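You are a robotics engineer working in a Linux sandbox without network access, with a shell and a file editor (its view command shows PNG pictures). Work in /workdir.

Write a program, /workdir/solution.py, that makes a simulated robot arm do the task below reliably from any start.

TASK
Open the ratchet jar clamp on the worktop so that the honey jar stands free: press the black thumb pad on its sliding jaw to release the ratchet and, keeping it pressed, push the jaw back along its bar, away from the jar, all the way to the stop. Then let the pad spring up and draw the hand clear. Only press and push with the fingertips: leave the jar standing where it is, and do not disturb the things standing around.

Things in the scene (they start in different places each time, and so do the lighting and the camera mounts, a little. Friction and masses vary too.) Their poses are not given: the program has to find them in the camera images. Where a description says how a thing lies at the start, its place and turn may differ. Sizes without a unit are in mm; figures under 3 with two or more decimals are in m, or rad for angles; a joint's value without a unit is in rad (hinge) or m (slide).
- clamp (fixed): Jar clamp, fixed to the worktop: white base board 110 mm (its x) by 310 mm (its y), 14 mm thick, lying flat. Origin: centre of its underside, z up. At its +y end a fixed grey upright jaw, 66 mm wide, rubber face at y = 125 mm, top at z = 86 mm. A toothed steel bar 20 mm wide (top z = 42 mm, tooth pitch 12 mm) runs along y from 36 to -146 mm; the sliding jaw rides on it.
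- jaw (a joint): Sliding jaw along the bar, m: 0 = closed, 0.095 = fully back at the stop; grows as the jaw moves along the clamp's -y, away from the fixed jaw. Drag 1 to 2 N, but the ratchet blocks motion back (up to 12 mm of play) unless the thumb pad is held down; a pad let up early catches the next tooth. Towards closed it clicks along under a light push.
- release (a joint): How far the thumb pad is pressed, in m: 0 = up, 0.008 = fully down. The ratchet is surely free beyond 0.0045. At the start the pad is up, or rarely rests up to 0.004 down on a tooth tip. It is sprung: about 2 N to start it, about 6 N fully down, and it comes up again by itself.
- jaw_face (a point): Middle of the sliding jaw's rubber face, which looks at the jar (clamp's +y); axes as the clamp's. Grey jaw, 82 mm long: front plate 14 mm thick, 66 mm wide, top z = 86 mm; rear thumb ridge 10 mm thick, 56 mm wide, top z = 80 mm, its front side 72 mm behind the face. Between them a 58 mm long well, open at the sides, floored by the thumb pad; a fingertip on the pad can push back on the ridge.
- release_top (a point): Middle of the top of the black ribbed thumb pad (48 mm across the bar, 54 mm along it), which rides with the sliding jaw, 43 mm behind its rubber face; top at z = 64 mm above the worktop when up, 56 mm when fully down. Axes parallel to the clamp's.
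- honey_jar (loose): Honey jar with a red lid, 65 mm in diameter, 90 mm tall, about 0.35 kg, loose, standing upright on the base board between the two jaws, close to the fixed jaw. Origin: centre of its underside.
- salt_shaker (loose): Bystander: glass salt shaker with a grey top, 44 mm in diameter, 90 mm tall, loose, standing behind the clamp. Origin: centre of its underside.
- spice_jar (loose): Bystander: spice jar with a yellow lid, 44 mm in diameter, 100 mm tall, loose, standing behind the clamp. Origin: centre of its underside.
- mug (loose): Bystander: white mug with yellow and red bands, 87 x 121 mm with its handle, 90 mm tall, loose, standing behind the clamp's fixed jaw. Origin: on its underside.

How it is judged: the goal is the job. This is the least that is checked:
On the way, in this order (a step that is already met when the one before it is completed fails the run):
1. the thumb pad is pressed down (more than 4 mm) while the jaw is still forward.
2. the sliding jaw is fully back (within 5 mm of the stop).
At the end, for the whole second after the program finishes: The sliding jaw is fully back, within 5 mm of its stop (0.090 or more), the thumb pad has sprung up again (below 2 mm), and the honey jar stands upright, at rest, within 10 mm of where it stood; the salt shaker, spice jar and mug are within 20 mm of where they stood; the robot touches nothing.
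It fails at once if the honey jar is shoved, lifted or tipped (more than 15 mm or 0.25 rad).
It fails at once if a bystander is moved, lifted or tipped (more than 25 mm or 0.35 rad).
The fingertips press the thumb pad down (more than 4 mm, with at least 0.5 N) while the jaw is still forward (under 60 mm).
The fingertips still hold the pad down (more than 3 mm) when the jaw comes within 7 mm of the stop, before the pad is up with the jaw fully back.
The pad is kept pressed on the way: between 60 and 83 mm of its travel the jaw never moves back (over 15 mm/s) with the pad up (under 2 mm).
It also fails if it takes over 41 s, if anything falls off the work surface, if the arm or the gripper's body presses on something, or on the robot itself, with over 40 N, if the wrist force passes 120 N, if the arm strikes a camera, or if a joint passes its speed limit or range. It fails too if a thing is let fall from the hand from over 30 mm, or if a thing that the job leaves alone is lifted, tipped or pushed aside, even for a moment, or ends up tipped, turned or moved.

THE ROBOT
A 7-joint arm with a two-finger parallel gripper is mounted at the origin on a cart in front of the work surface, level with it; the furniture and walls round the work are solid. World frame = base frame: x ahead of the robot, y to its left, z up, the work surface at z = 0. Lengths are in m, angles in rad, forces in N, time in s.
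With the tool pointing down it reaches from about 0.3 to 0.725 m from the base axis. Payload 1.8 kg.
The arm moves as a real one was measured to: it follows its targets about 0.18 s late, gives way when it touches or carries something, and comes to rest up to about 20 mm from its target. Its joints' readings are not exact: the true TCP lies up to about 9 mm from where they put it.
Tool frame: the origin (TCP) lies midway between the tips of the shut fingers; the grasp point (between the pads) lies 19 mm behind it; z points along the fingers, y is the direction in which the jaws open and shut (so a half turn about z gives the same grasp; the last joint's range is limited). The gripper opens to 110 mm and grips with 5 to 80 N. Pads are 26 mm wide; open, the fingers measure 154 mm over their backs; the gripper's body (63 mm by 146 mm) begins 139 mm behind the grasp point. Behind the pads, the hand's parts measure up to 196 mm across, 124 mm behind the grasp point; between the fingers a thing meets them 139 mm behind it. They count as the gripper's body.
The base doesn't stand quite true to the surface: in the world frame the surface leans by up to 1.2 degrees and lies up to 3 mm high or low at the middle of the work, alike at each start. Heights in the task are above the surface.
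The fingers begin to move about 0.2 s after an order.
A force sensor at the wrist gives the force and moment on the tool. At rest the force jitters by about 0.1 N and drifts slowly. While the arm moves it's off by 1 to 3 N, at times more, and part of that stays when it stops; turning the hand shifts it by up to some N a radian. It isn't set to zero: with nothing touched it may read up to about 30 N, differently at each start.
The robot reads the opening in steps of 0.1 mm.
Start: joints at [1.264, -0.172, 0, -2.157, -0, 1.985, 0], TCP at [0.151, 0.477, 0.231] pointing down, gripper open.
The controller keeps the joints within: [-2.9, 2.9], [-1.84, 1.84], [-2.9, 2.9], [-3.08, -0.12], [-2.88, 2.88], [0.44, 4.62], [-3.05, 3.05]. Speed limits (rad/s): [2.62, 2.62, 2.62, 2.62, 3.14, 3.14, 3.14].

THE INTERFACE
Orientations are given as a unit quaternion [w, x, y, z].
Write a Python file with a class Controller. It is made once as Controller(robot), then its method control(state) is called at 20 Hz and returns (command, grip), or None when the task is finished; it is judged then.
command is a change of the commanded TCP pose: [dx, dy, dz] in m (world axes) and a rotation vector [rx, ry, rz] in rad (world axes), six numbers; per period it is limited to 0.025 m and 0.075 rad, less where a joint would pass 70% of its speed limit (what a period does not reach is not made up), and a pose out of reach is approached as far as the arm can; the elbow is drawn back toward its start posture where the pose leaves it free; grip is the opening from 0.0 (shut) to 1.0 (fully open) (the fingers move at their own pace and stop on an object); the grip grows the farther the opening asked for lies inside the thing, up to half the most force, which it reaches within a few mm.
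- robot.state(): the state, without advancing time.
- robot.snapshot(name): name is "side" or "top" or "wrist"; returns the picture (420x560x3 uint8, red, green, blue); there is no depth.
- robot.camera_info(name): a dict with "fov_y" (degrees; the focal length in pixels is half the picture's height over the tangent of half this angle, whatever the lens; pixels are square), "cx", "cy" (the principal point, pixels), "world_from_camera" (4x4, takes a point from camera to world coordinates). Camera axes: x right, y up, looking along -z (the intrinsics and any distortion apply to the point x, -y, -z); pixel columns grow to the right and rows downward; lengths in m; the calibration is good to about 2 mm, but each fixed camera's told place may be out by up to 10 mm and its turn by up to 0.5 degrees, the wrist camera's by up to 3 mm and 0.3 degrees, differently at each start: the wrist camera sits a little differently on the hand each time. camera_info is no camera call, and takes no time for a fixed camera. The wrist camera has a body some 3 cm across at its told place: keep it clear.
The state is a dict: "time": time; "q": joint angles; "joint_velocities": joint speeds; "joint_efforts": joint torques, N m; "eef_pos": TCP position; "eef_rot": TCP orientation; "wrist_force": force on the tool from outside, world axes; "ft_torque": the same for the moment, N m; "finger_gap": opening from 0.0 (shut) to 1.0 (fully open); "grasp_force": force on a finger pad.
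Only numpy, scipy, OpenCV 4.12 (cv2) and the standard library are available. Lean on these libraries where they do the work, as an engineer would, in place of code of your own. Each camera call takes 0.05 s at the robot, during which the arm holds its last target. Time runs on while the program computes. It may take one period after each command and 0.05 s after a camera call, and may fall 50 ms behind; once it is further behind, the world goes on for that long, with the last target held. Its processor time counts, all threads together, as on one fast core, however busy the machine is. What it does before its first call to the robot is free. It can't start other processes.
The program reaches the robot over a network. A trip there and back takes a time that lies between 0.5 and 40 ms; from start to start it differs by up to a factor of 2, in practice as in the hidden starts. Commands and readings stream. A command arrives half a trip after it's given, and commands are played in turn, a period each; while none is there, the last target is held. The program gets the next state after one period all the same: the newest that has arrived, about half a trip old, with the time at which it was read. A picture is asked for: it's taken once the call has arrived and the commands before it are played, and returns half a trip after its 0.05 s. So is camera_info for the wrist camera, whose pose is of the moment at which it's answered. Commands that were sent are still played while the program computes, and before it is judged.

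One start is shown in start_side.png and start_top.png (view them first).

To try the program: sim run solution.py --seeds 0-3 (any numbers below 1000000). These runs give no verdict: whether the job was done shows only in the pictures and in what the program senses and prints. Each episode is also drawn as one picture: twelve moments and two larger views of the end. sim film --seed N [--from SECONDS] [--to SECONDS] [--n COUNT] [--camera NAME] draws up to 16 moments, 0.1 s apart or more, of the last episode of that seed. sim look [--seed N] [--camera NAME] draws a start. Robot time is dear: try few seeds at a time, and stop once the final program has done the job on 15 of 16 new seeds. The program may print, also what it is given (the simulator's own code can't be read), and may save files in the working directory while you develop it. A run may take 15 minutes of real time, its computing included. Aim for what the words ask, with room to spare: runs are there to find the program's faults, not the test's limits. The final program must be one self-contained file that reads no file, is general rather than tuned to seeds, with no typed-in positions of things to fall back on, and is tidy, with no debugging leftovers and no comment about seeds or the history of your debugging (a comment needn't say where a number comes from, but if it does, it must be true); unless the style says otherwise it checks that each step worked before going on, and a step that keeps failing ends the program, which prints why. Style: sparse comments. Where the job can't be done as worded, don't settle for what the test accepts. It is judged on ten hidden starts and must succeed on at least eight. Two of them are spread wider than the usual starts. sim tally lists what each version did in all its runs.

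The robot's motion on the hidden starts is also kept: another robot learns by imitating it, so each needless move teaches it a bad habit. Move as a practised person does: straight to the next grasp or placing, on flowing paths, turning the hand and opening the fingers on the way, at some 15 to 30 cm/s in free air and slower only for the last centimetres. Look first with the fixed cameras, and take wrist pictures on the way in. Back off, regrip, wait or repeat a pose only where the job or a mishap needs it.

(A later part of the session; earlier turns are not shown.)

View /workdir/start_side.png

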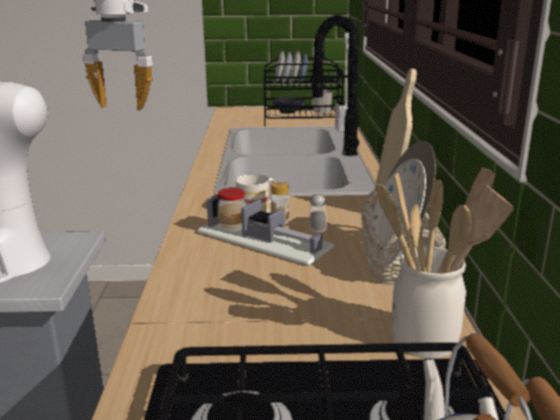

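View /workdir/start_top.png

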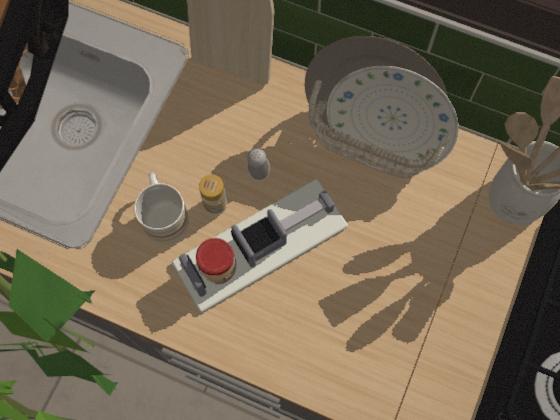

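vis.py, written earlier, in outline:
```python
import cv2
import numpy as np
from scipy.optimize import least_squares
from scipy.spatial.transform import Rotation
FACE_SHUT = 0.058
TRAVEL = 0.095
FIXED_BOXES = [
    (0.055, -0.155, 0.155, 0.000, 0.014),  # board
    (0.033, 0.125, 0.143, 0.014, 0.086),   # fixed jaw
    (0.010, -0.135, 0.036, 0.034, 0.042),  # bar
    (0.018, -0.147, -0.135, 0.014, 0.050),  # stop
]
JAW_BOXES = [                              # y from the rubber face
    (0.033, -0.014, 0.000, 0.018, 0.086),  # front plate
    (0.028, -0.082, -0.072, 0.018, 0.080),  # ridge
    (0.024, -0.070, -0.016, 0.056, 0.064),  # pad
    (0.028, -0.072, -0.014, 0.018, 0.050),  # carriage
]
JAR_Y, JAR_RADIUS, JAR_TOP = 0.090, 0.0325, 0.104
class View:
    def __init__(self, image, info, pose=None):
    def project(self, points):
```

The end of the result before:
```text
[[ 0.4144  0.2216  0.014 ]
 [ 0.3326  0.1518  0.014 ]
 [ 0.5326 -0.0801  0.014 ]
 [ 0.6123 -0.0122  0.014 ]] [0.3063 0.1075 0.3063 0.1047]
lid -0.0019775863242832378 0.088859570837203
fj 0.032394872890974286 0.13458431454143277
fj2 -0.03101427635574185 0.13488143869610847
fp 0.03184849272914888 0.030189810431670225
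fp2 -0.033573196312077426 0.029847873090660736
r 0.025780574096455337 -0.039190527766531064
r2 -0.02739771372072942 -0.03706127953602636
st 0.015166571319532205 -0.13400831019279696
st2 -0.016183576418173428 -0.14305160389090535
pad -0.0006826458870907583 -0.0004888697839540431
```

```bash
cd /workdir; cat > vis.py <<'E'
import cv2
import numpy as np
from scipy.spatial.transform import Rotation

# Clamp model in its own frame, m. Boxes: (half width, y from, y to, z from, z to).
FACE_SHUT = 0.058
TRAVEL = 0.095
FIXED_BOXES = [
    (0.055, -0.155, 0.155, 0.000, 0.014),  # board
    (0.033, 0.125, 0.143, 0.014, 0.086),   # fixed jaw
    (0.010, -0.135, 0.036, 0.034, 0.042),  # bar
    (0.017, -0.147, -0.135, 0.014, 0.050),  # stop
]
JAW_BOXES = [                              # y from the rubber face
    (0.033, -0.014, 0.000, 0.018, 0.086),  # front plate
    (0.028, -0.082, -0.072, 0.018, 0.080),  # ridge
    (0.024, -0.070, -0.016, 0.056, 0.064),  # pad
    (0.028, -0.072, -0.014, 0.018, 0.050),  # carriage
]
JAR_Y, JAR_RADIUS, JAR_TOP = 0.090, 0.0325, 0.104


class View:
    """A picture with its camera."""

    def __init__(self, image, info, pose=None):
        self.image = image
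        self.tone = cv2.GaussianBlur(np.sqrt(image.astype(np.float32)), (0, 0), 0.8)
        pose = np.asarray(info["world_from_camera"] if pose is None else pose)
        self.rot, self.pos = pose[:3, :3] * [1, -1, -1], pose[:3, 3]
        self.focal = image.shape[0] / 2 / np.tan(np.radians(info["fov_y"]) / 2)
        self.centre = np.array([info["cx"], info["cy"]])

    def project(self, points):
        local = (points - self.pos) @ self.rot
        return self.centre + self.focal * local[..., :2] / local[..., 2:]

    def on_plane(self, pixel, z):
        ray = self.rot @ np.append((pixel - self.centre) / self.focal, 1)
        return self.pos + ray * (z - self.pos[2]) / ray[2]

    def contrast(self, pixels, normals):
        a, b = (cv2.remap(self.tone, (pixels + s * normals).astype(np.float32), None, cv2.INTER_LINEAR,
                          borderMode=cv2.BORDER_REPLICATE) for s in (-1, 1))
        return np.linalg.norm(a - b, axis=-1)

def lids(view):
    r,g,b=cv2.split(view.image.astype(np.float32))
    m=((r>2*g)&(r>2*b)&(r>40)).astype(np.uint8)
    m=cv2.morphologyEx(m,cv2.MORPH_OPEN,np.ones((5,5)))
    n,_,st,c=cv2.connectedComponentsWithStats(m)
    k=1+np.argmax(st[1:,4])
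    return view.on_plane(c[k],JAR_TOP)

def rough(view):
    lid=lids(view)
    t=np.linspace(-1,1,40)
    pts=np.vstack([np.c_[s*.055+0*t,.155*t,.014+0*t] for s in(-1,1)]+[np.c_[.055*t[::2],s*.155+0*t[::2],.014+0*t[::2]] for s in(-1,1)])
    d=np.array([[0,1,0.]]*80+[[1,0,0]]*40)
    best=(0,)
    for yaw in np.radians(np.arange(-90,90,1.)):
        R=Rotation.from_euler('z',yaw).as_matrix()
        off=np.array([[x,JAR_Y+y,JAR_TOP] for x in np.arange(-6,7,2)*1e-3 for y in np.arange(-6,7,2)*1e-3])
        o=lid-off@R.T
        W=o[:,None]+pts@R.T
        px=view.project(W); tn=view.project(W+1e-3*d@R.T)-px; tn/=np.linalg.norm(tn,axis=-1,keepdims=True)
        s=np.tanh(view.contrast(px,tn[...,::-1]*[1,-1])).mean(1)
        if s.max()>best[0]: best=(s.max(),o[s.argmax()],yaw)
    return best
E
cat > exp1.py <<'E'
import sys; sys.path.insert(0,'/workdir')
import pickle
E
cat vis.py >> exp1.py; cat >> exp1.py <<'E'
class Controller:
    def __init__(s, robot):
        s.r=robot; s.log=[]; s.pics=[]
        s.D={n:robot.snapshot(n) for n in('top','side')}
        for n in ('top','side','wrist'): s.D[n+'_info']=robot.camera_info(n)
        s.D['state']=robot.state()
        s.b=rough(View(s.D['top'],s.D['top_info'])); print(s.b)
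        s.g=None
    def control(s,st):
        s.st=st
        if s.g is None: s.g=s.run()
        c=next(s.g,None)
        s.log.append((st,c))
        if c is None:
            s.D.update(log=s.log,pics=s.pics,b=s.b)
            pickle.dump(s.D,open(f'/workdir/data/e_{int(s.D["top"].sum())}.pk','wb'));print(int(s.D["top"].sum()))
        return c
    def pic(s):
        t0=s.st['time'];im=s.r.snapshot('wrist');a=s.r.state();i=s.r.camera_info('wrist');b=s.r.state()
        s.pics.append((im,i,s.st,a,b))
    def run(s):
        _,o,yaw=s.b
        Rc=Rotation.from_euler('z',yaw)
        goal=o+Rc.apply([0,0.0,0.125])
        p0=s.st['eef_pos'].copy();R0=Rotation.from_quat(s.st['eef_rot'],scalar_first=True)
        R1=Rotation.from_euler('z',yaw+np.pi/2)*Rotation.from_euler('x',np.pi)
        rv=(R1*R0.inv()).as_rotvec()
        N=64;last=p0;lu=0
        for k in range(1,N+1):
            t=k/N;u=t**3*(10-15*t+6*t*t)
            p=(1-u)**2*p0+2*u*(1-u)*np.r_[goal[:2],p0[2]]+u*u*goal
            if k in(36,44,52): s.pic()
            yield np.r_[p-last,rv*(u-lu)],0.
            last=p;lu=u
        for k in range(15): yield np.zeros(6),0.
        s.pic()
        print(goal,s.st['eef_pos']-goal)
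E
sim run exp1.py --seeds 1-2
```

```text
seed 1: ran (6.14 s, 0.13 s of it while the program computed)
  peaks (forces smoothed over 0.04 s; joint_speed as a share of its limit): {'wrist_N': 2.78, 'joint_speed': 0.41}
  printed:
    (np.float32(0.88772357), array([4.70378050e-01, 7.04482164e-02, 9.71445147e-17]), np.float64(0.6981317007977318))
    [0.47037805 0.07044822 0.125     ] [-0.00428559 -0.00414671  0.00135365]
    72627997
seed 2: ran (6.12 s, 0.12 s of it while the program computed)
  peaks (forces smoothed over 0.04 s; joint_speed as a share of its limit): {'wrist_N': 2.76, 'joint_speed': 0.25}
  printed:
    (np.float32(0.9077199), array([4.65385864e-01, 6.33719517e-02, 1.11022302e-16]), np.float64(-0.24434609527920614))
    [0.46538586 0.06337195 0.125     ] [-0.0033132  -0.00370344  0.00167126]
    74062530
seed 1 drawn, picture: /workdir/pics/film_4_1.png
seed 2 drawn, picture: /workdir/pics/film_4_2.png
2 run
```

```bash
cd /workdir; python3 -c "
import cv2,numpy as np,pickle,glob
np.set_printoptions(precision=4,suppress=True,linewidth=200)
o=[]
for f in sorted(glob.glob('data/e_*')):
    D=pickle.load(open(f,'rb'))
    o.append(np.vstack([p[0][...,::-1] for p in D['pics'][1:]]))
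    for p in D['pics']: print([x['time'] for x in p[2:]])
    c=np.array([.151,.477,.231])
    for st,cm in D['log']:
        if f.endswith('997.pk'): print(round(st['time'],3),c,st['eef_pos']-c,(st['wrist_force']-D['state']['wrist_force']).round(1),round(st['finger_gap'],2),st['eef_rot'])
        if cm is not None: c=c+cm[0][:3]
cv2.imwrite('m.png',np.hstack(o))"
```

View /workdir/m.png

View /workdir/pics/film_4_1.png

```text
[2.0833, 2.175, 2.2167]
[2.6167, 2.7167, 2.7583]
[3.1583, 3.25, 3.2917]
[4.6917, 4.7833, 4.825]
0.333 [0.151 0.477 0.231] [-0.     -0.0005 -0.0027] [ 0.1 -0.1 -0. ] 1.0 [ 0.0015  0.8069  0.5907 -0.0021]
0.383 [0.151 0.477 0.231] [-0.     -0.0005 -0.0027] [ 0.1  0.2 -0. ] 1.0 [ 0.0015  0.8069  0.5907 -0.0021]
0.433 [0.1512 0.4768 0.231 ] [-0.0002 -0.0003 -0.0027] [-0.   0.1 -0.1] 1.0 [ 0.0015  0.8069  0.5907 -0.0021]
0.483 [0.1516 0.4762 0.231 ] [-0.0006  0.0003 -0.0026] [ 0.1 -0.   0.1] 1.0 [ 0.0015  0.8069  0.5907 -0.0021]
0.533 [0.1524 0.4752 0.231 ] [-0.0015  0.0013 -0.0026] [-0.1  0.2  0. ] 1.0 [ 0.0015  0.8069  0.5907 -0.0021]
0.583 [0.1537 0.4736 0.231 ] [-0.0027  0.0029 -0.0027] [0.  0.1 0.1] 0.99 [ 0.0015  0.8069  0.5907 -0.0021]
0.633 [0.1555 0.4712 0.231 ] [-0.0045  0.0053 -0.0027] [-0.   0.2 -0. ] 0.89 [ 0.0015  0.8069  0.5907 -0.0021]
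0.683 [0.158  0.4681 0.231 ] [-0.0069  0.0084 -0.0026] [ 0.   0.4 -0.1] 0.74 [ 0.0015  0.8069  0.5907 -0.0021]
0.733 [0.1612 0.4641 0.231 ] [-0.0098  0.0123 -0.0026] [-0.4  0.3 -0.4] 0.56 [ 0.0015  0.8071  0.5904 -0.0021]
0.783 [0.1651 0.4591 0.2309] [-0.0129  0.017  -0.0026] [-0.4  0.3 -0.2] 0.37 [ 0.0014  0.8075  0.5899 -0.0022]
0.833 [0.1697 0.4532 0.2309] [-0.0163  0.0224 -0.0027] [-1.1  0.5  0.5] 0.18 [ 0.0013  0.8073  0.5902 -0.0025]
0.883 [0.1752 0.4463 0.2308] [-0.0197  0.0282 -0.003 ] [-1.   0.8  0.2] 0.06 [ 0.0013  0.8065  0.5912 -0.003 ]
0.933 [0.1814 0.4384 0.2308] [-0.023   0.0341 -0.0036] [-1.3  1.1 -0.1] 0.02 [ 0.0013  0.8053  0.5929 -0.0038]
0.983 [0.1884 0.4295 0.2306] [-0.0263  0.0398 -0.0043] [-0.3  0.8  0. ] 0.01 [ 0.0014  0.8036  0.5951 -0.0049]
1.033 [0.1961 0.4196 0.2304] [-0.0291  0.0453 -0.0049] [-1.5  0.4  1.1] 0.0 [ 0.0017  0.8016  0.5978 -0.0059]
1.083 [0.2046 0.4089 0.2302] [-0.0316  0.0504 -0.0053] [-1.8  1.4  0.5] 0.0 [ 0.002   0.7991  0.6011 -0.0066]
1.133 [0.2137 0.3973 0.2299] [-0.0337  0.0551 -0.0054] [-1.8  1.4 -0.7] 0.0 [ 0.0024  0.7962  0.6049 -0.0072]
1.183 [0.2234 0.3849 0.2295] [-0.0354  0.0594 -0.0052] [-1.9  0.8 -0.9] 0.0 [ 0.0027  0.793   0.6092 -0.0075]
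1.233 [0.2337 0.3718 0.229 ] [-0.037   0.0632 -0.0048] [-0.9  1.5  0.1] 0.0 [ 0.003   0.7892  0.614  -0.0077]
1.283 [0.2445 0.3582 0.2284] [-0.0382  0.0665 -0.0042] [0.1 1.8 0.5] 0.0 [ 0.0032  0.7851  0.6193 -0.0076]
1.333 [0.2556 0.344  0.2277] [-0.0392  0.0693 -0.0033] [0.9 1.2 1. ] 0.0 [ 0.0032  0.7805  0.6252 -0.0074]
1.383 [0.2671 0.3294 0.2268] [-0.0399  0.0715 -0.0023] [1.2 1.8 1. ] 0.0 [ 0.0032  0.7754  0.6315 -0.0071]
1.433 [0.2788 0.3145 0.2257] [-0.0404  0.073  -0.0012] [ 3.2  2.6 -1.9] 0.0 [ 0.0032  0.7698  0.6382 -0.0068]
1.483 [0.2907 0.2994 0.2245] [-0.0406  0.0739 -0.0001] [0.7 1.7 0.8] 0.0 [ 0.003   0.7638  0.6454 -0.0065]
1.533 [0.3026 0.2843 0.2232] [-0.0406  0.0741  0.0011] [-0.8  1.5  0.6] 0.0 [ 0.0028  0.7573  0.653  -0.0062]
1.583 [0.3145 0.2691 0.2216] [-0.0405  0.0736  0.0022] [-0.5  2.4 -1.3] 0.0 [ 0.0026  0.7503  0.661  -0.006 ]
1.633 [0.3263 0.2542 0.2199] [-0.0403  0.0726  0.0033] [-0.9  2.  -1.3] 0.0 [ 0.0023  0.7429  0.6694 -0.0059]
1.683 [0.3379 0.2394 0.2179] [-0.04    0.0709  0.0044] [-0.4  0.7  0.4] 0.0 [ 0.0019  0.735   0.6781 -0.006 ]
1.733 [0.3492 0.225  0.2158] [-0.0398  0.0687  0.0055] [ 0.1  1.  -0.9] 0.0 [ 0.0013  0.7266  0.687  -0.0062]
1.783 [0.3602 0.211  0.2134] [-0.0395  0.066   0.0066] [-1.   1.2  1.3] 0.0 [ 0.0007  0.7178  0.6962 -0.0066]
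1.833 [0.3708 0.1976 0.2109] [-0.0393  0.0628  0.0077] [0.9 1.1 3. ] 0.0 [-0.0001  0.7086  0.7056 -0.0073]
1.883 [0.3809 0.1847 0.2081] [-0.0391  0.0593  0.0088] [-0.5  1.6  2.3] 0.0 [-0.0011  0.6989  0.7151 -0.0082]
1.933 [0.3905 0.1725 0.2052] [-0.039   0.0556  0.01  ] [ 2.4  1.  -0.2] 0.0 [-0.0022  0.6889  0.7247 -0.0093]
1.983 [0.3996 0.1609 0.202 ] [-0.0385  0.0519  0.0112] [0.2 0.3 0.4] 0.0 [-0.0035  0.6786  0.7344 -0.0098]
2.033 [0.4081 0.1501 0.1988] [-0.0378  0.0486  0.0125] [0.5 0.8 0.1] 0.0 [-0.0048  0.6679  0.7441 -0.0091]
2.083 [0.416  0.1401 0.1953] [-0.037   0.0454  0.0139] [2.3 1.3 0.3] 0.0 [-0.0062  0.657   0.7538 -0.0077]
2.267 [0.4233 0.1308 0.1918] [-0.018   0.0143  0.0071] [ 3.1 -1.7  0.7] 0.0 [-0.0105  0.6197  0.7848 -0.0016]
2.317 [0.4299 0.1224 0.1881] [-0.0211  0.0159  0.0079] [ 2.9 -1.6  0.1] 0.0 [-0.0114  0.6154  0.7881 -0.0018]
2.367 [0.436  0.1147 0.1844] [-0.0252  0.0196  0.0094] [ 1.3 -0.3  0.2] 0.0 [-0.0116  0.6118  0.7909 -0.0026]
2.417 [0.4414 0.1078 0.1806] [-0.0286  0.0242  0.0113] [0.1 0.  0.9] 0.0 [-0.0113  0.6048  0.7963 -0.0026]
2.467 [0.4462 0.1017 0.1767] [-0.0306  0.0279  0.013 ] [-0.1  1.1  0.5] 0.0 [-0.0105  0.5952  0.8035 -0.002 ]
2.517 [0.4504 0.0963 0.1729] [-0.031   0.0295  0.0142] [-0.5  2.3  1.9] 0.0 [-0.0095  0.5845  0.8113 -0.0012]
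2.567 [0.4541 0.0916 0.169 ] [-0.0301  0.0288  0.0148] [ 0.1  2.2 -0.6] 0.0 [-0.0084  0.5733  0.8193 -0.0007]
2.617 [0.4573 0.0875 0.1652] [-0.0282  0.0259  0.0151] [1.1 1.6 2.3] 0.0 [-0.0071  0.5622  0.827  -0.0007]
2.808 [0.46   0.0841 0.1615] [-0.0138  0.0023  0.0042] [ 0.8 -0.9  0.6] 0.0 [-0.004   0.5264  0.8502 -0.0038]
2.858 [0.4623 0.0812 0.1579] [-0.014   0.0011  0.0049] [ 1.7 -0.4 -1.1] 0.0 [-0.0039  0.5227  0.8525 -0.0059]
2.908 [0.4642 0.0788 0.1544] [-0.0145  0.0012  0.0064] [ 0.5 -0.4 -0.3] 0.0 [-0.0037  0.5197  0.8543 -0.0078]
2.958 [0.4657 0.0769 0.1511] [-0.0148  0.0025  0.0081] [-0.6  0.4  0.3] 0.0 [-0.0035  0.5142  0.8576 -0.0084]
3.008 [0.467  0.0753 0.1479] [-0.0146  0.004   0.0096] [-0.3  1.3  0.2] 0.0 [-0.0036  0.507   0.8619 -0.0079]
3.058 [0.4679 0.0741 0.145 ] [-0.014   0.0048  0.0106] [ 0.1  0.6 -0. ] 0.0 [-0.0038  0.4991  0.8665 -0.0069]
3.108 [0.4687 0.0731 0.1423] [-0.0131  0.0047  0.0109] [0.7 0.6 0.1] 0.0 [-0.0041  0.4912  0.871  -0.0061]
3.158 [0.4692 0.0724 0.1398] [-0.012   0.0036  0.0107] [1.1 0.6 0.3] 0.0 [-0.0044  0.4835  0.8753 -0.0056]
3.342 [0.4696 0.0719 0.1375] [-0.0075 -0.0036  0.0028] [ 0.1  0.3 -0.7] 0.0 [-0.0051  0.461   0.8873 -0.0066]
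3.392 [0.4699 0.0715 0.1355] [-0.0073 -0.0046  0.0025] [ 0.9  0.  -0.3] 0.0 [-0.0052  0.4584  0.8887 -0.0079]
3.442 [0.4701 0.0713 0.1337] [-0.0073 -0.005   0.0026] [0.8 0.4 0.5] 0.0 [-0.0053  0.4563  0.8897 -0.0091]
3.492 [0.4702 0.0711 0.1322] [-0.0072 -0.0049  0.0029] [ 0.5  0.5 -0.5] 0.0 [-0.0054  0.4533  0.8913 -0.0097]
3.542 [0.4703 0.071  0.1309] [-0.0069 -0.0044  0.0032] [-0.2  0.9 -0.5] 0.0 [-0.0054  0.4496  0.8932 -0.0097]
3.592 [0.4704 0.071  0.1299] [-0.0065 -0.004   0.0033] [ 0.4  1.1 -0.6] 0.0 [-0.0054  0.4457  0.8951 -0.0095]
3.642 [0.4704 0.071  0.1291] [-0.006  -0.0037  0.0033] [ 1.   0.9 -0.7] 0.0 [-0.0053  0.4421  0.8969 -0.0093]
3.692 [0.4704 0.071  0.1285] [-0.0056 -0.0037  0.0029] [ 0.1  0.8 -0.2] 0.0 [-0.0053  0.4387  0.8985 -0.0093]
3.742 [0.4704 0.0709 0.1281] [-0.0052 -0.0038  0.0023] [1.  1.1 0.2] 0.0 [-0.0053  0.4358  0.9    -0.0095]
3.792 [0.4704 0.0709 0.1279] [-0.0049 -0.0041  0.0016] [0.9 1.2 0.1] 0.0 [-0.0053  0.4335  0.9011 -0.0097]
3.842 [0.4704 0.0709 0.1277] [-0.0047 -0.0043  0.0008] [ 0.4  1.1 -0.1] 0.0 [-0.0053  0.4315  0.902  -0.01  ]
3.892 [0.4704 0.0709 0.1277] [-0.0045 -0.0045  0.0001] [0.3 0.7 0. ] 0.0 [-0.0054  0.43    0.9027 -0.0104]
3.942 [0.4704 0.0709 0.1277] [-0.0044 -0.0047 -0.0006] [ 0.2  0.8 -0.6] 0.0 [-0.0054  0.4289  0.9033 -0.0107]
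3.992 [0.4704 0.0709 0.1277] [-0.0043 -0.0047 -0.0011] [0.1 1.  0. ] 0.0 [-0.0055  0.428   0.9037 -0.011 ]
4.042 [0.4704 0.0709 0.1277] [-0.0043 -0.0048 -0.0015] [0.4 1.3 0.1] 0.0 [-0.0056  0.4275  0.9039 -0.0112]
4.092 [0.4704 0.0709 0.1277] [-0.0043 -0.0048 -0.0017] [ 0.5  1.2 -0.1] 0.0 [-0.0056  0.4272  0.9041 -0.0114]
4.142 [0.4704 0.0709 0.1277] [-0.0043 -0.0048 -0.0018] [0.5 1.2 0.1] 0.0 [-0.0057  0.427   0.9042 -0.0114]
4.192 [0.4704 0.0709 0.1277] [-0.0043 -0.0047 -0.0018] [0.3 1.  0.1] 0.0 [-0.0057  0.4268  0.9042 -0.0115]
4.242 [0.4704 0.0709 0.1277] [-0.0043 -0.0047 -0.0017] [0.5 1.1 0.1] 0.0 [-0.0057  0.4267  0.9043 -0.0114]
4.292 [0.4704 0.0709 0.1277] [-0.0043 -0.0047 -0.0016] [0.5 1.1 0. ] 0.0 [-0.0057  0.4267  0.9043 -0.0114]
4.342 [0.4704 0.0709 0.1277] [-0.0043 -0.0046 -0.0015] [0.5 0.9 0. ] 0.0 [-0.0056  0.4267  0.9043 -0.0113]
4.392 [0.4704 0.0709 0.1277] [-0.0043 -0.0046 -0.0014] [0.3 1.  0.2] 0.0 [-0.0056  0.4266  0.9043 -0.0112]
4.442 [0.4704 0.0709 0.1277] [-0.0043 -0.0046 -0.0014] [0.4 0.9 0.2] 0.0 [-0.0056  0.4266  0.9043 -0.0112]
4.492 [0.4704 0.0709 0.1277] [-0.0043 -0.0046 -0.0013] [0.4 1.2 0.1] 0.0 [-0.0056  0.4266  0.9043 -0.0111]
4.542 [0.4704 0.0709 0.1277] [-0.0043 -0.0046 -0.0013] [ 0.3  1.  -0. ] 0.0 [-0.0056  0.4266  0.9043 -0.0111]
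4.592 [0.4704 0.0709 0.1277] [-0.0043 -0.0046 -0.0013] [ 0.4  1.  -0.1] 0.0 [-0.0057  0.4266  0.9043 -0.0111]
4.642 [0.4704 0.0709 0.1277] [-0.0043 -0.0046 -0.0013] [0.4 0.9 0.1] 0.0 [-0.0057  0.4266  0.9043 -0.0111]
4.692 [0.4704 0.0709 0.1277] [-0.0043 -0.0046 -0.0013] [ 0.4  0.8 -0. ] 0.0 [-0.0057  0.4266  0.9043 -0.0111]
[2.0667, 2.1583, 2.2]
[2.6, 2.7, 2.7417]
[3.1417, 3.2333, 3.275]
[4.675, 4.7667, 4.8083]
```

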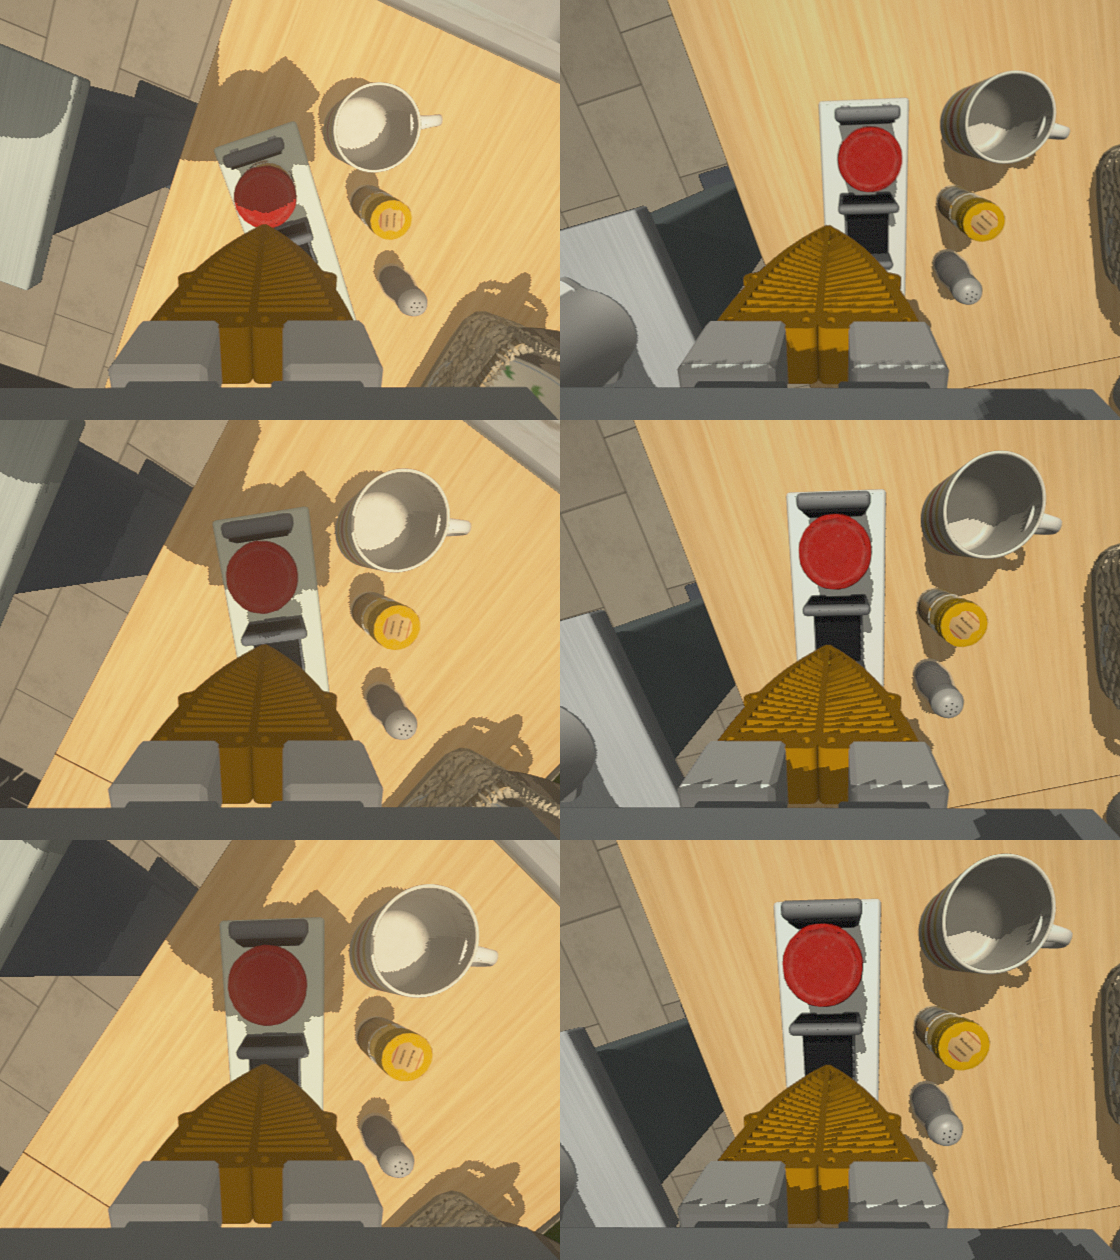

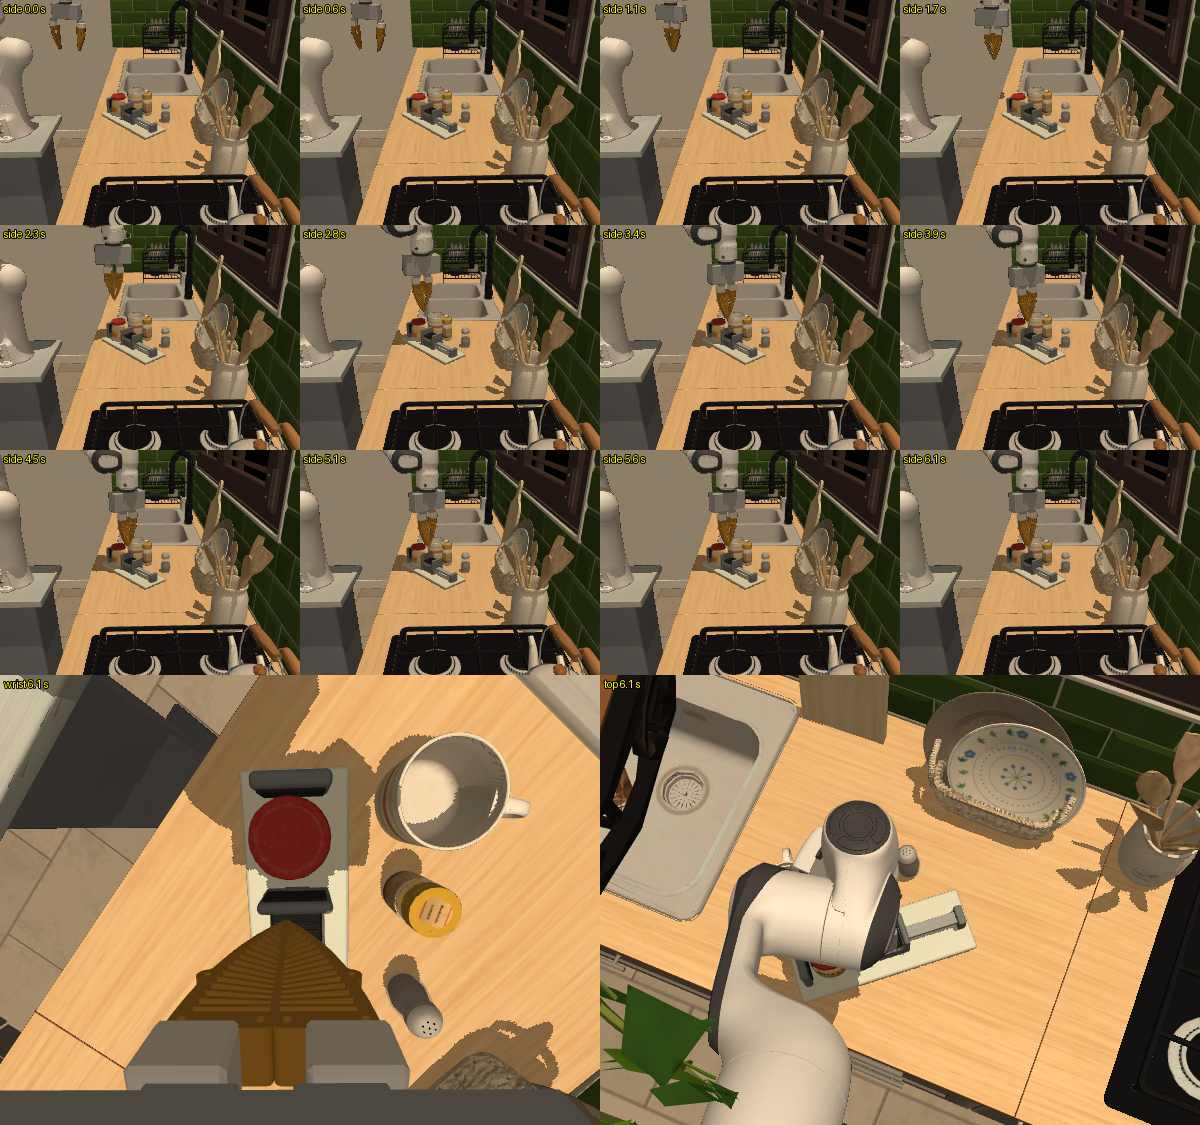

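```bash
cd /workdir; python3 -c "
import cv2,numpy as np,pickle,glob
o=[]
for f in sorted(glob.glob('data/e_*')):
    D=pickle.load(open(f,'rb'))
    o.append(cv2.resize(D['pics'][-1][0][50:290,190:350,::-1],None,fx=5,fy=5,interpolation=cv2.INTER_CUBIC))
cv2.imwrite('m.png',np.hstack(o))"
```

View /workdir/m.png

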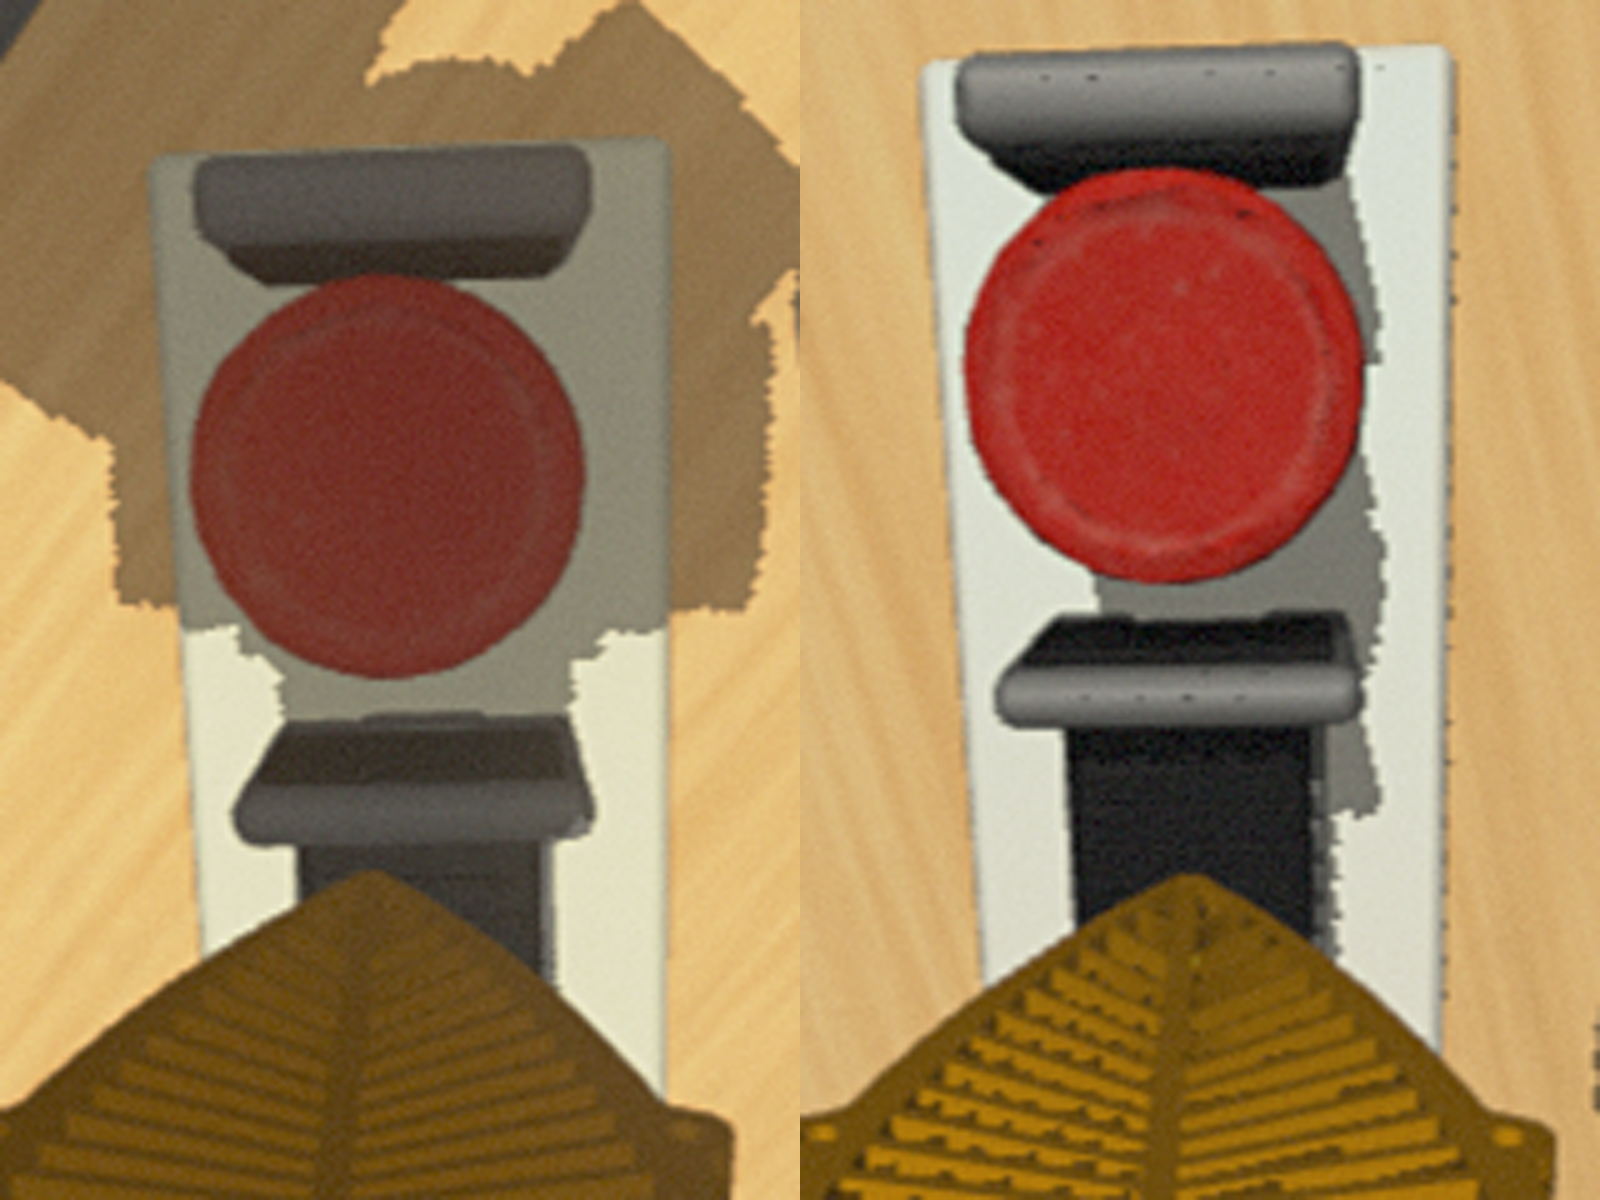

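```bash
cd /workdir; cat > vis.py <<'E'
import cv2
import numpy as np
from scipy.spatial.transform import Rotation

# The clamp in its own frame. Boxes are (half width, y from, y to, z from, z to).
FIXED_BOXES = [
    (0.055, -0.155, 0.155, 0.000, 0.013),   # board
    (0.033, 0.125, 0.144, 0.014, 0.083),    # fixed jaw
    (0.010, -0.135, 0.036, 0.034, 0.042),   # bar
    (0.017, -0.147, -0.135, 0.014, 0.050),  # stop
]
JAW_BOXES = [                               # y from the rubber face
    (0.033, -0.014, 0.000, 0.018, 0.083),   # front plate
    (0.028, -0.082, -0.072, 0.018, 0.078),  # ridge
    (0.024, -0.070, -0.016, 0.050, 0.064),  # pad
    (0.028, -0.072, -0.014, 0.018, 0.050),  # carriage
]
FACE_SHUT, TRAVEL = 0.050, 0.095
JAR_Y, JAR_RADIUS, JAR_TOP = 0.090, 0.0325, 0.102
X, Y, Z, YAW, JAW = range(5)                # a clamp estimate is an array of these


class Failure(Exception):
    pass


def to_world(clamp, points):
    """Clamp-frame points in the world; clamp may be a stack of estimates."""
    c = np.asarray(clamp)[..., None, :]
    x, y, z = np.moveaxis(np.asarray(points), -1, 0)
    cos, sin = np.cos(c[..., YAW]), np.sin(c[..., YAW])
    return np.stack([c[..., X] + cos * x - sin * y, c[..., Y] + sin * x + cos * y, c[..., Z] + z], -1)


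def to_clamp(clamp, point):
    return Rotation.from_euler("z", -clamp[YAW]).apply(point - clamp[:3])


class View:
    """A picture with its camera."""

    def __init__(self, image, info, pose, hand_in_view=False):
        self.image, self.hand_in_view = image, hand_in_view
        self.tone = cv2.GaussianBlur(np.sqrt(image, dtype=np.float32), (5, 5), 0.8)
        self.rot, self.pos = pose[:3, :3] * [1, -1, -1], pose[:3, 3]
        self.focal = image.shape[0] / 2 / np.tan(np.radians(info["fov_y"]) / 2)
        self.centre = np.array([info["cx"], info["cy"]])

    def project(self, points):
        local = (points - self.pos) @ self.rot
        return self.centre + self.focal * local[..., :2] / local[..., 2:]

    def on_plane(self, pixel, z):
        ray = self.rot @ np.append((pixel - self.centre) / self.focal, 1)
        return self.pos + ray * (z - self.pos[2]) / ray[2]

    def shows(self, pixels):
        u, v = pixels.T
        height, width = self.image.shape[:2]
        seen = (u > 6) & (u < width - 7) & (v > 6) & (v < height - 7)
        if self.hand_in_view:
            seen &= v < np.minimum(300, 212 + 0.55 * np.abs(u - 266))
        return seen

    def contrast(self, pixels, normals):
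        a, b = (cv2.remap(self.tone, (pixels + side * normals).astype(np.float32), None,
                          cv2.INTER_LINEAR, borderMode=cv2.BORDER_REPLICATE) for side in (-1, 1))
        return np.linalg.norm(a - b, axis=-1)

    def find_lid(self, z):
        """World position of the red blob most like the jar's lid at height z."""
        red, green, blue = cv2.split(self.image)
        mask = (red > 30) & (red > 1.8 * np.maximum(green, blue).astype(np.float32))
        mask = cv2.morphologyEx(mask.astype(np.uint8), cv2.MORPH_OPEN, np.ones((5, 5), np.uint8))
        best, least = None, 0.6
        for contour in cv2.findContours(mask, cv2.RETR_EXTERNAL, cv2.CHAIN_APPROX_SIMPLE)[0]:
            pixel, radius = cv2.minEnclosingCircle(contour)
            point = self.on_plane(np.array(pixel), z)
            expected = self.focal * JAR_RADIUS / ((point - self.pos) @ self.rot[:, 2])
            error = abs(radius / expected - 1) + abs(cv2.contourArea(contour) / (np.pi * expected ** 2) - 1)
            if error < least:
                best, least = point, error
        return best


def box_edges(boxes, spacing=0.005):
    """Points along the top and upright edges of boxes, and the edges' directions."""
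    points, directions = [], []
    for w, y0, y1, z0, z1 in boxes:
        ring = np.array([[-w, y0, z1], [w, y0, z1], [w, y1, z1], [-w, y1, z1]])
        edges = list(zip(ring, np.roll(ring, 1, axis=0)))
        if z1 - z0 > 0.03:
            edges += [(corner, corner - [0, 0, z1 - z0]) for corner in ring]
        for a, b in edges:
            length = np.linalg.norm(b - a)
            count = int(length / spacing)
            points.append(np.linspace(a, b, count + 2)[1:-1])
            directions.append(np.tile((b - a) / length, (count, 1)))
    return np.vstack(points), np.vstack(directions)


class Outline:
    """Points on the clamp's edges, to be matched with a picture."""

    def __init__(self, points, directions, sliding):
        self.points, self.directions, self.sliding = points, directions, sliding

    def subset(self, keep):
        return Outline(self.points[keep], self.directions[keep], self.sliding[keep])

    def local(self, clamp):
        face = FACE_SHUT - np.asarray(clamp)[..., JAW, None, None]
        return self.points + face * np.outer(self.sliding, [0, 1, 0])

    def pixels(self, view, clamp):
        return view.project(to_world(clamp, self.local(clamp)))

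    def pixels_and_normals(self, view, clamp):
        pixels = self.pixels(view, clamp)
        along = view.project(to_world(clamp, self.local(clamp) + 1e-3 * self.directions)) - pixels
        return pixels, along[..., ::-1] * [1, -1] / (np.linalg.norm(along, axis=-1, keepdims=True) + 1e-9)

    def visible(self, view, clamp):
        face = FACE_SHUT - clamp[JAW]
        jar = (JAR_RADIUS, JAR_Y - JAR_RADIUS, JAR_Y + JAR_RADIUS, 0.014, JAR_TOP)
        boxes = np.vstack([FIXED_BOXES, np.add(JAW_BOXES, [0, face, face, 0, 0]), jar])
        low, high = boxes[:, [0, 1, 3]] * [-1, 1, 1] + 5e-4, boxes[:, [0, 2, 4]] - 5e-4
        points = self.local(clamp)[:, None]
        rays = to_clamp(clamp, view.pos) - points + 1e-9
        a, b = (low - points) / rays, (high - points) / rays
        enter, leave = np.minimum(a, b).max(-1), np.maximum(a, b).min(-1)
        hidden = ((enter < leave) & (leave > 0)).any(-1)
        return self.subset(~hidden & view.shows(self.pixels(view, clamp)))

    def score(self, view, clamp):
        """How well the edges are borne out by the picture, 0 to 1."""
        pixels, normals = self.pixels_and_normals(view, np.atleast_2d(clamp))
        return np.tanh(view.contrast(pixels, normals)).mean(-1)


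def clamp_outline():
    fixed, jaw = box_edges(FIXED_BOXES), box_edges(JAW_BOXES)
    sliding = np.arange(len(fixed[0]) + len(jaw[0])) >= len(fixed[0])
    return Outline(np.vstack([fixed[0], jaw[0]]), np.vstack([fixed[1], jaw[1]]), sliding)


OUTLINE = clamp_outline()


def refine(view, clamp, slack):
    """Pull the outline onto the nearest edges; slack is how far each figure is trusted."""
    start, clamp, slack = clamp, clamp.copy(), np.asarray(slack)
    outline = OUTLINE.visible(view, clamp)
    if len(outline.points) < 40:
        return clamp, 0.0
    for reach in (5, 4, 3, 2, 2):
        pixels, normals = outline.pixels_and_normals(view, clamp)
        steps = np.arange(-reach, reach + 0.1, 0.5)[:, None]
        contrast = view.contrast(pixels + steps[..., None] * normals, normals)
        shift = steps[np.argmax(contrast * np.exp(-0.5 * (steps / reach) ** 2), axis=0), 0]
        moved = outline.pixels(view, clamp + 0.01 * np.diag(slack))
        jacobian = ((moved - pixels) * normals).sum(-1).T / 0.01
        weight = 0.1 * np.tanh(contrast.max(0)) ** 2 / (1 + (2 * shift / reach) ** 2)
        clamp += slack * np.linalg.solve((jacobian.T * weight) @ jacobian + np.eye(5),
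                                         jacobian.T @ (weight * shift) + (start - clamp) / slack)
    return clamp, outline.score(view, clamp)[0]


def find_jaw(view, clamp):
    """The clamp estimate with the jaw where its edges fit the picture best."""
    candidates = np.tile(clamp, (106, 1))
    candidates[:, JAW] = np.linspace(-0.005, TRAVEL + 0.005, len(candidates))
    outline = OUTLINE.visible(view, clamp)
    return candidates[outline.subset(outline.sliding).score(view, candidates).argmax()]


def find_clamp(view):
    """Turn the board about the jar's lid until it fits. Returns the clamp, the fit and the lid."""
    lid = view.find_lid(JAR_TOP)
    if lid is None:
        return None, 0.0, None
    board = OUTLINE.subset((OUTLINE.points[:, 2] < 0.014) & (np.arange(len(OUTLINE.points)) % 3 == 0))
    offsets = np.linspace(-0.006, 0.006, 5)
    yaw, dx, dy = (g.ravel() for g in np.meshgrid(np.radians(np.arange(-180, 180, 1.5)), offsets, offsets + JAR_Y))
    candidates = np.zeros((len(yaw), 5))
    candidates[:, X] = lid[0] - np.cos(yaw) * dx + np.sin(yaw) * dy
    candidates[:, Y] = lid[1] - np.sin(yaw) * dx - np.cos(yaw) * dy
    candidates[:, YAW] = yaw
    clamp = find_jaw(view, candidates[board.score(view, candidates).argmax()])
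    clamp, fit = refine(view, clamp, [0.005, 0.005, 0.001, 0.03, 0.005])
    return clamp, fit, to_clamp(clamp, lid)


def update_clamp(view, clamp, lid):
    """Correct an estimate from close by, starting from the shift of the lid."""
    seen = view.find_lid(clamp[Z] + JAR_TOP)
    if seen is None:
        return clamp, 0.0
    clamp = clamp.copy()
    clamp[:2] += (seen - to_world(clamp, lid)[0])[:2]
    return refine(view, clamp, [0.005, 0.005, 0.008, 0.015, 0.003])
E
cat > t2.py <<'E'
from vis import *
import pickle,glob,time
cv2.setNumThreads(1)
np.set_printoptions(precision=4,suppress=True,linewidth=200)
def draw(v,c,size=130,k=4):
    px=OUTLINE.visible(v,c).pixels(v,c)
    m=np.clip((px.mean(0)-size).astype(int),0,[560-2*size,420-2*size])
    im=cv2.resize(v.image[m[1]:m[1]+2*size,m[0]:m[0]+2*size,::-1],None,fx=k,fy=k,interpolation=cv2.INTER_CUBIC)
    for p in (px-m+.5)*k-.5: cv2.circle(im,tuple(p.round().astype(int)),1,(0,255,0),-1)
    return im
def T(st):
    M=np.eye(4);M[:3,:3]=Rotation.from_quat(st['eef_rot'],scalar_first=True).as_matrix();M[:3,3]=st['eef_pos'];return M
if __name__=='__main__':
  o=[]
  for f in sorted(glob.glob('data/e_*')):
    D=pickle.load(open(f,'rb'))
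    t=time.time();v=View(D['top'],D['top_info'],D['top_info']['world_from_camera']);c,fit,lid=find_clamp(v);print(c,fit,lid,time.time()-t)
    r=[draw(v,c,105)]
    M=np.linalg.inv(T(D['state']))@D['wrist_info']['world_from_camera']
    for im,i,s0,a,b in D['pics']:
        for nm,s in (('s0',s0),('a',a)):
            t=time.time();w=View(im,i,T(s)@M,True);c2,fit=update_clamp(w,c,lid);print(nm,c2,fit,time.time()-t)
    r.append(draw(w,c2,105));o.append(np.hstack(r))
  cv2.imwrite('m.png',np.vstack(o))
E
python3 t2.py
```

View /workdir/m.png

```text
[ 0.4712  0.0724 -0.0001  0.7002  0.0145] 0.8734187 [-0.0036  0.0871  0.1021] 0.16511201858520508
s0 [ 0.4712  0.0724 -0.0001  0.7002  0.0145] 0.0 0.00534820556640625
a [ 0.4712  0.0724 -0.0001  0.7002  0.0145] 0.0 0.003359556198120117
s0 [ 0.478   0.0558 -0.0061  0.6983  0.0153] 0.8115743 0.0065495967864990234
a [ 0.4901  0.042  -0.0062  0.7205  0.0149] 0.7575676 0.00835871696472168
s0 [ 0.4805  0.0526 -0.0062  0.7044  0.0169] 0.8540208 0.007078886032104492
a [ 0.4832  0.0493 -0.009   0.7219  0.0171] 0.7665579 0.0064182281494140625
s0 [ 0.48    0.0531 -0.0043  0.7112  0.0178] 0.69917977 0.006602287292480469
a [ 0.48    0.0531 -0.0044  0.7113  0.0178] 0.699317 0.00633549690246582
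[ 0.4643  0.0642 -0.0002 -0.2461  0.0042] 0.90630823 [0.0005 0.0906 0.1022] 0.12775683403015137
s0 [ 0.4572  0.0607 -0.0015 -0.2496  0.0077] 0.8762118 0.00774836540222168
a [ 0.4719  0.0402 -0.0034 -0.249   0.0072] 0.8689147 0.006766080856323242
s0 [ 0.457   0.0583 -0.0044 -0.2424  0.008 ] 0.89554894 0.006807804107666016
a [ 0.4669  0.0423 -0.0099 -0.241   0.0075] 0.8752681 0.008594751358032227
s0 [ 0.4579  0.0542 -0.0068 -0.2369  0.006 ] 0.8842054 0.006022453308105469
a [ 0.4607  0.0501 -0.0109 -0.2364  0.0072] 0.91187197 0.0053560733795166016
s0 [ 0.4585  0.0532 -0.0078 -0.2347  0.0066] 0.879567 0.005233049392700195
a [ 0.4585  0.0532 -0.0079 -0.235   0.0066] 0.88027734 0.005028724670410156
```

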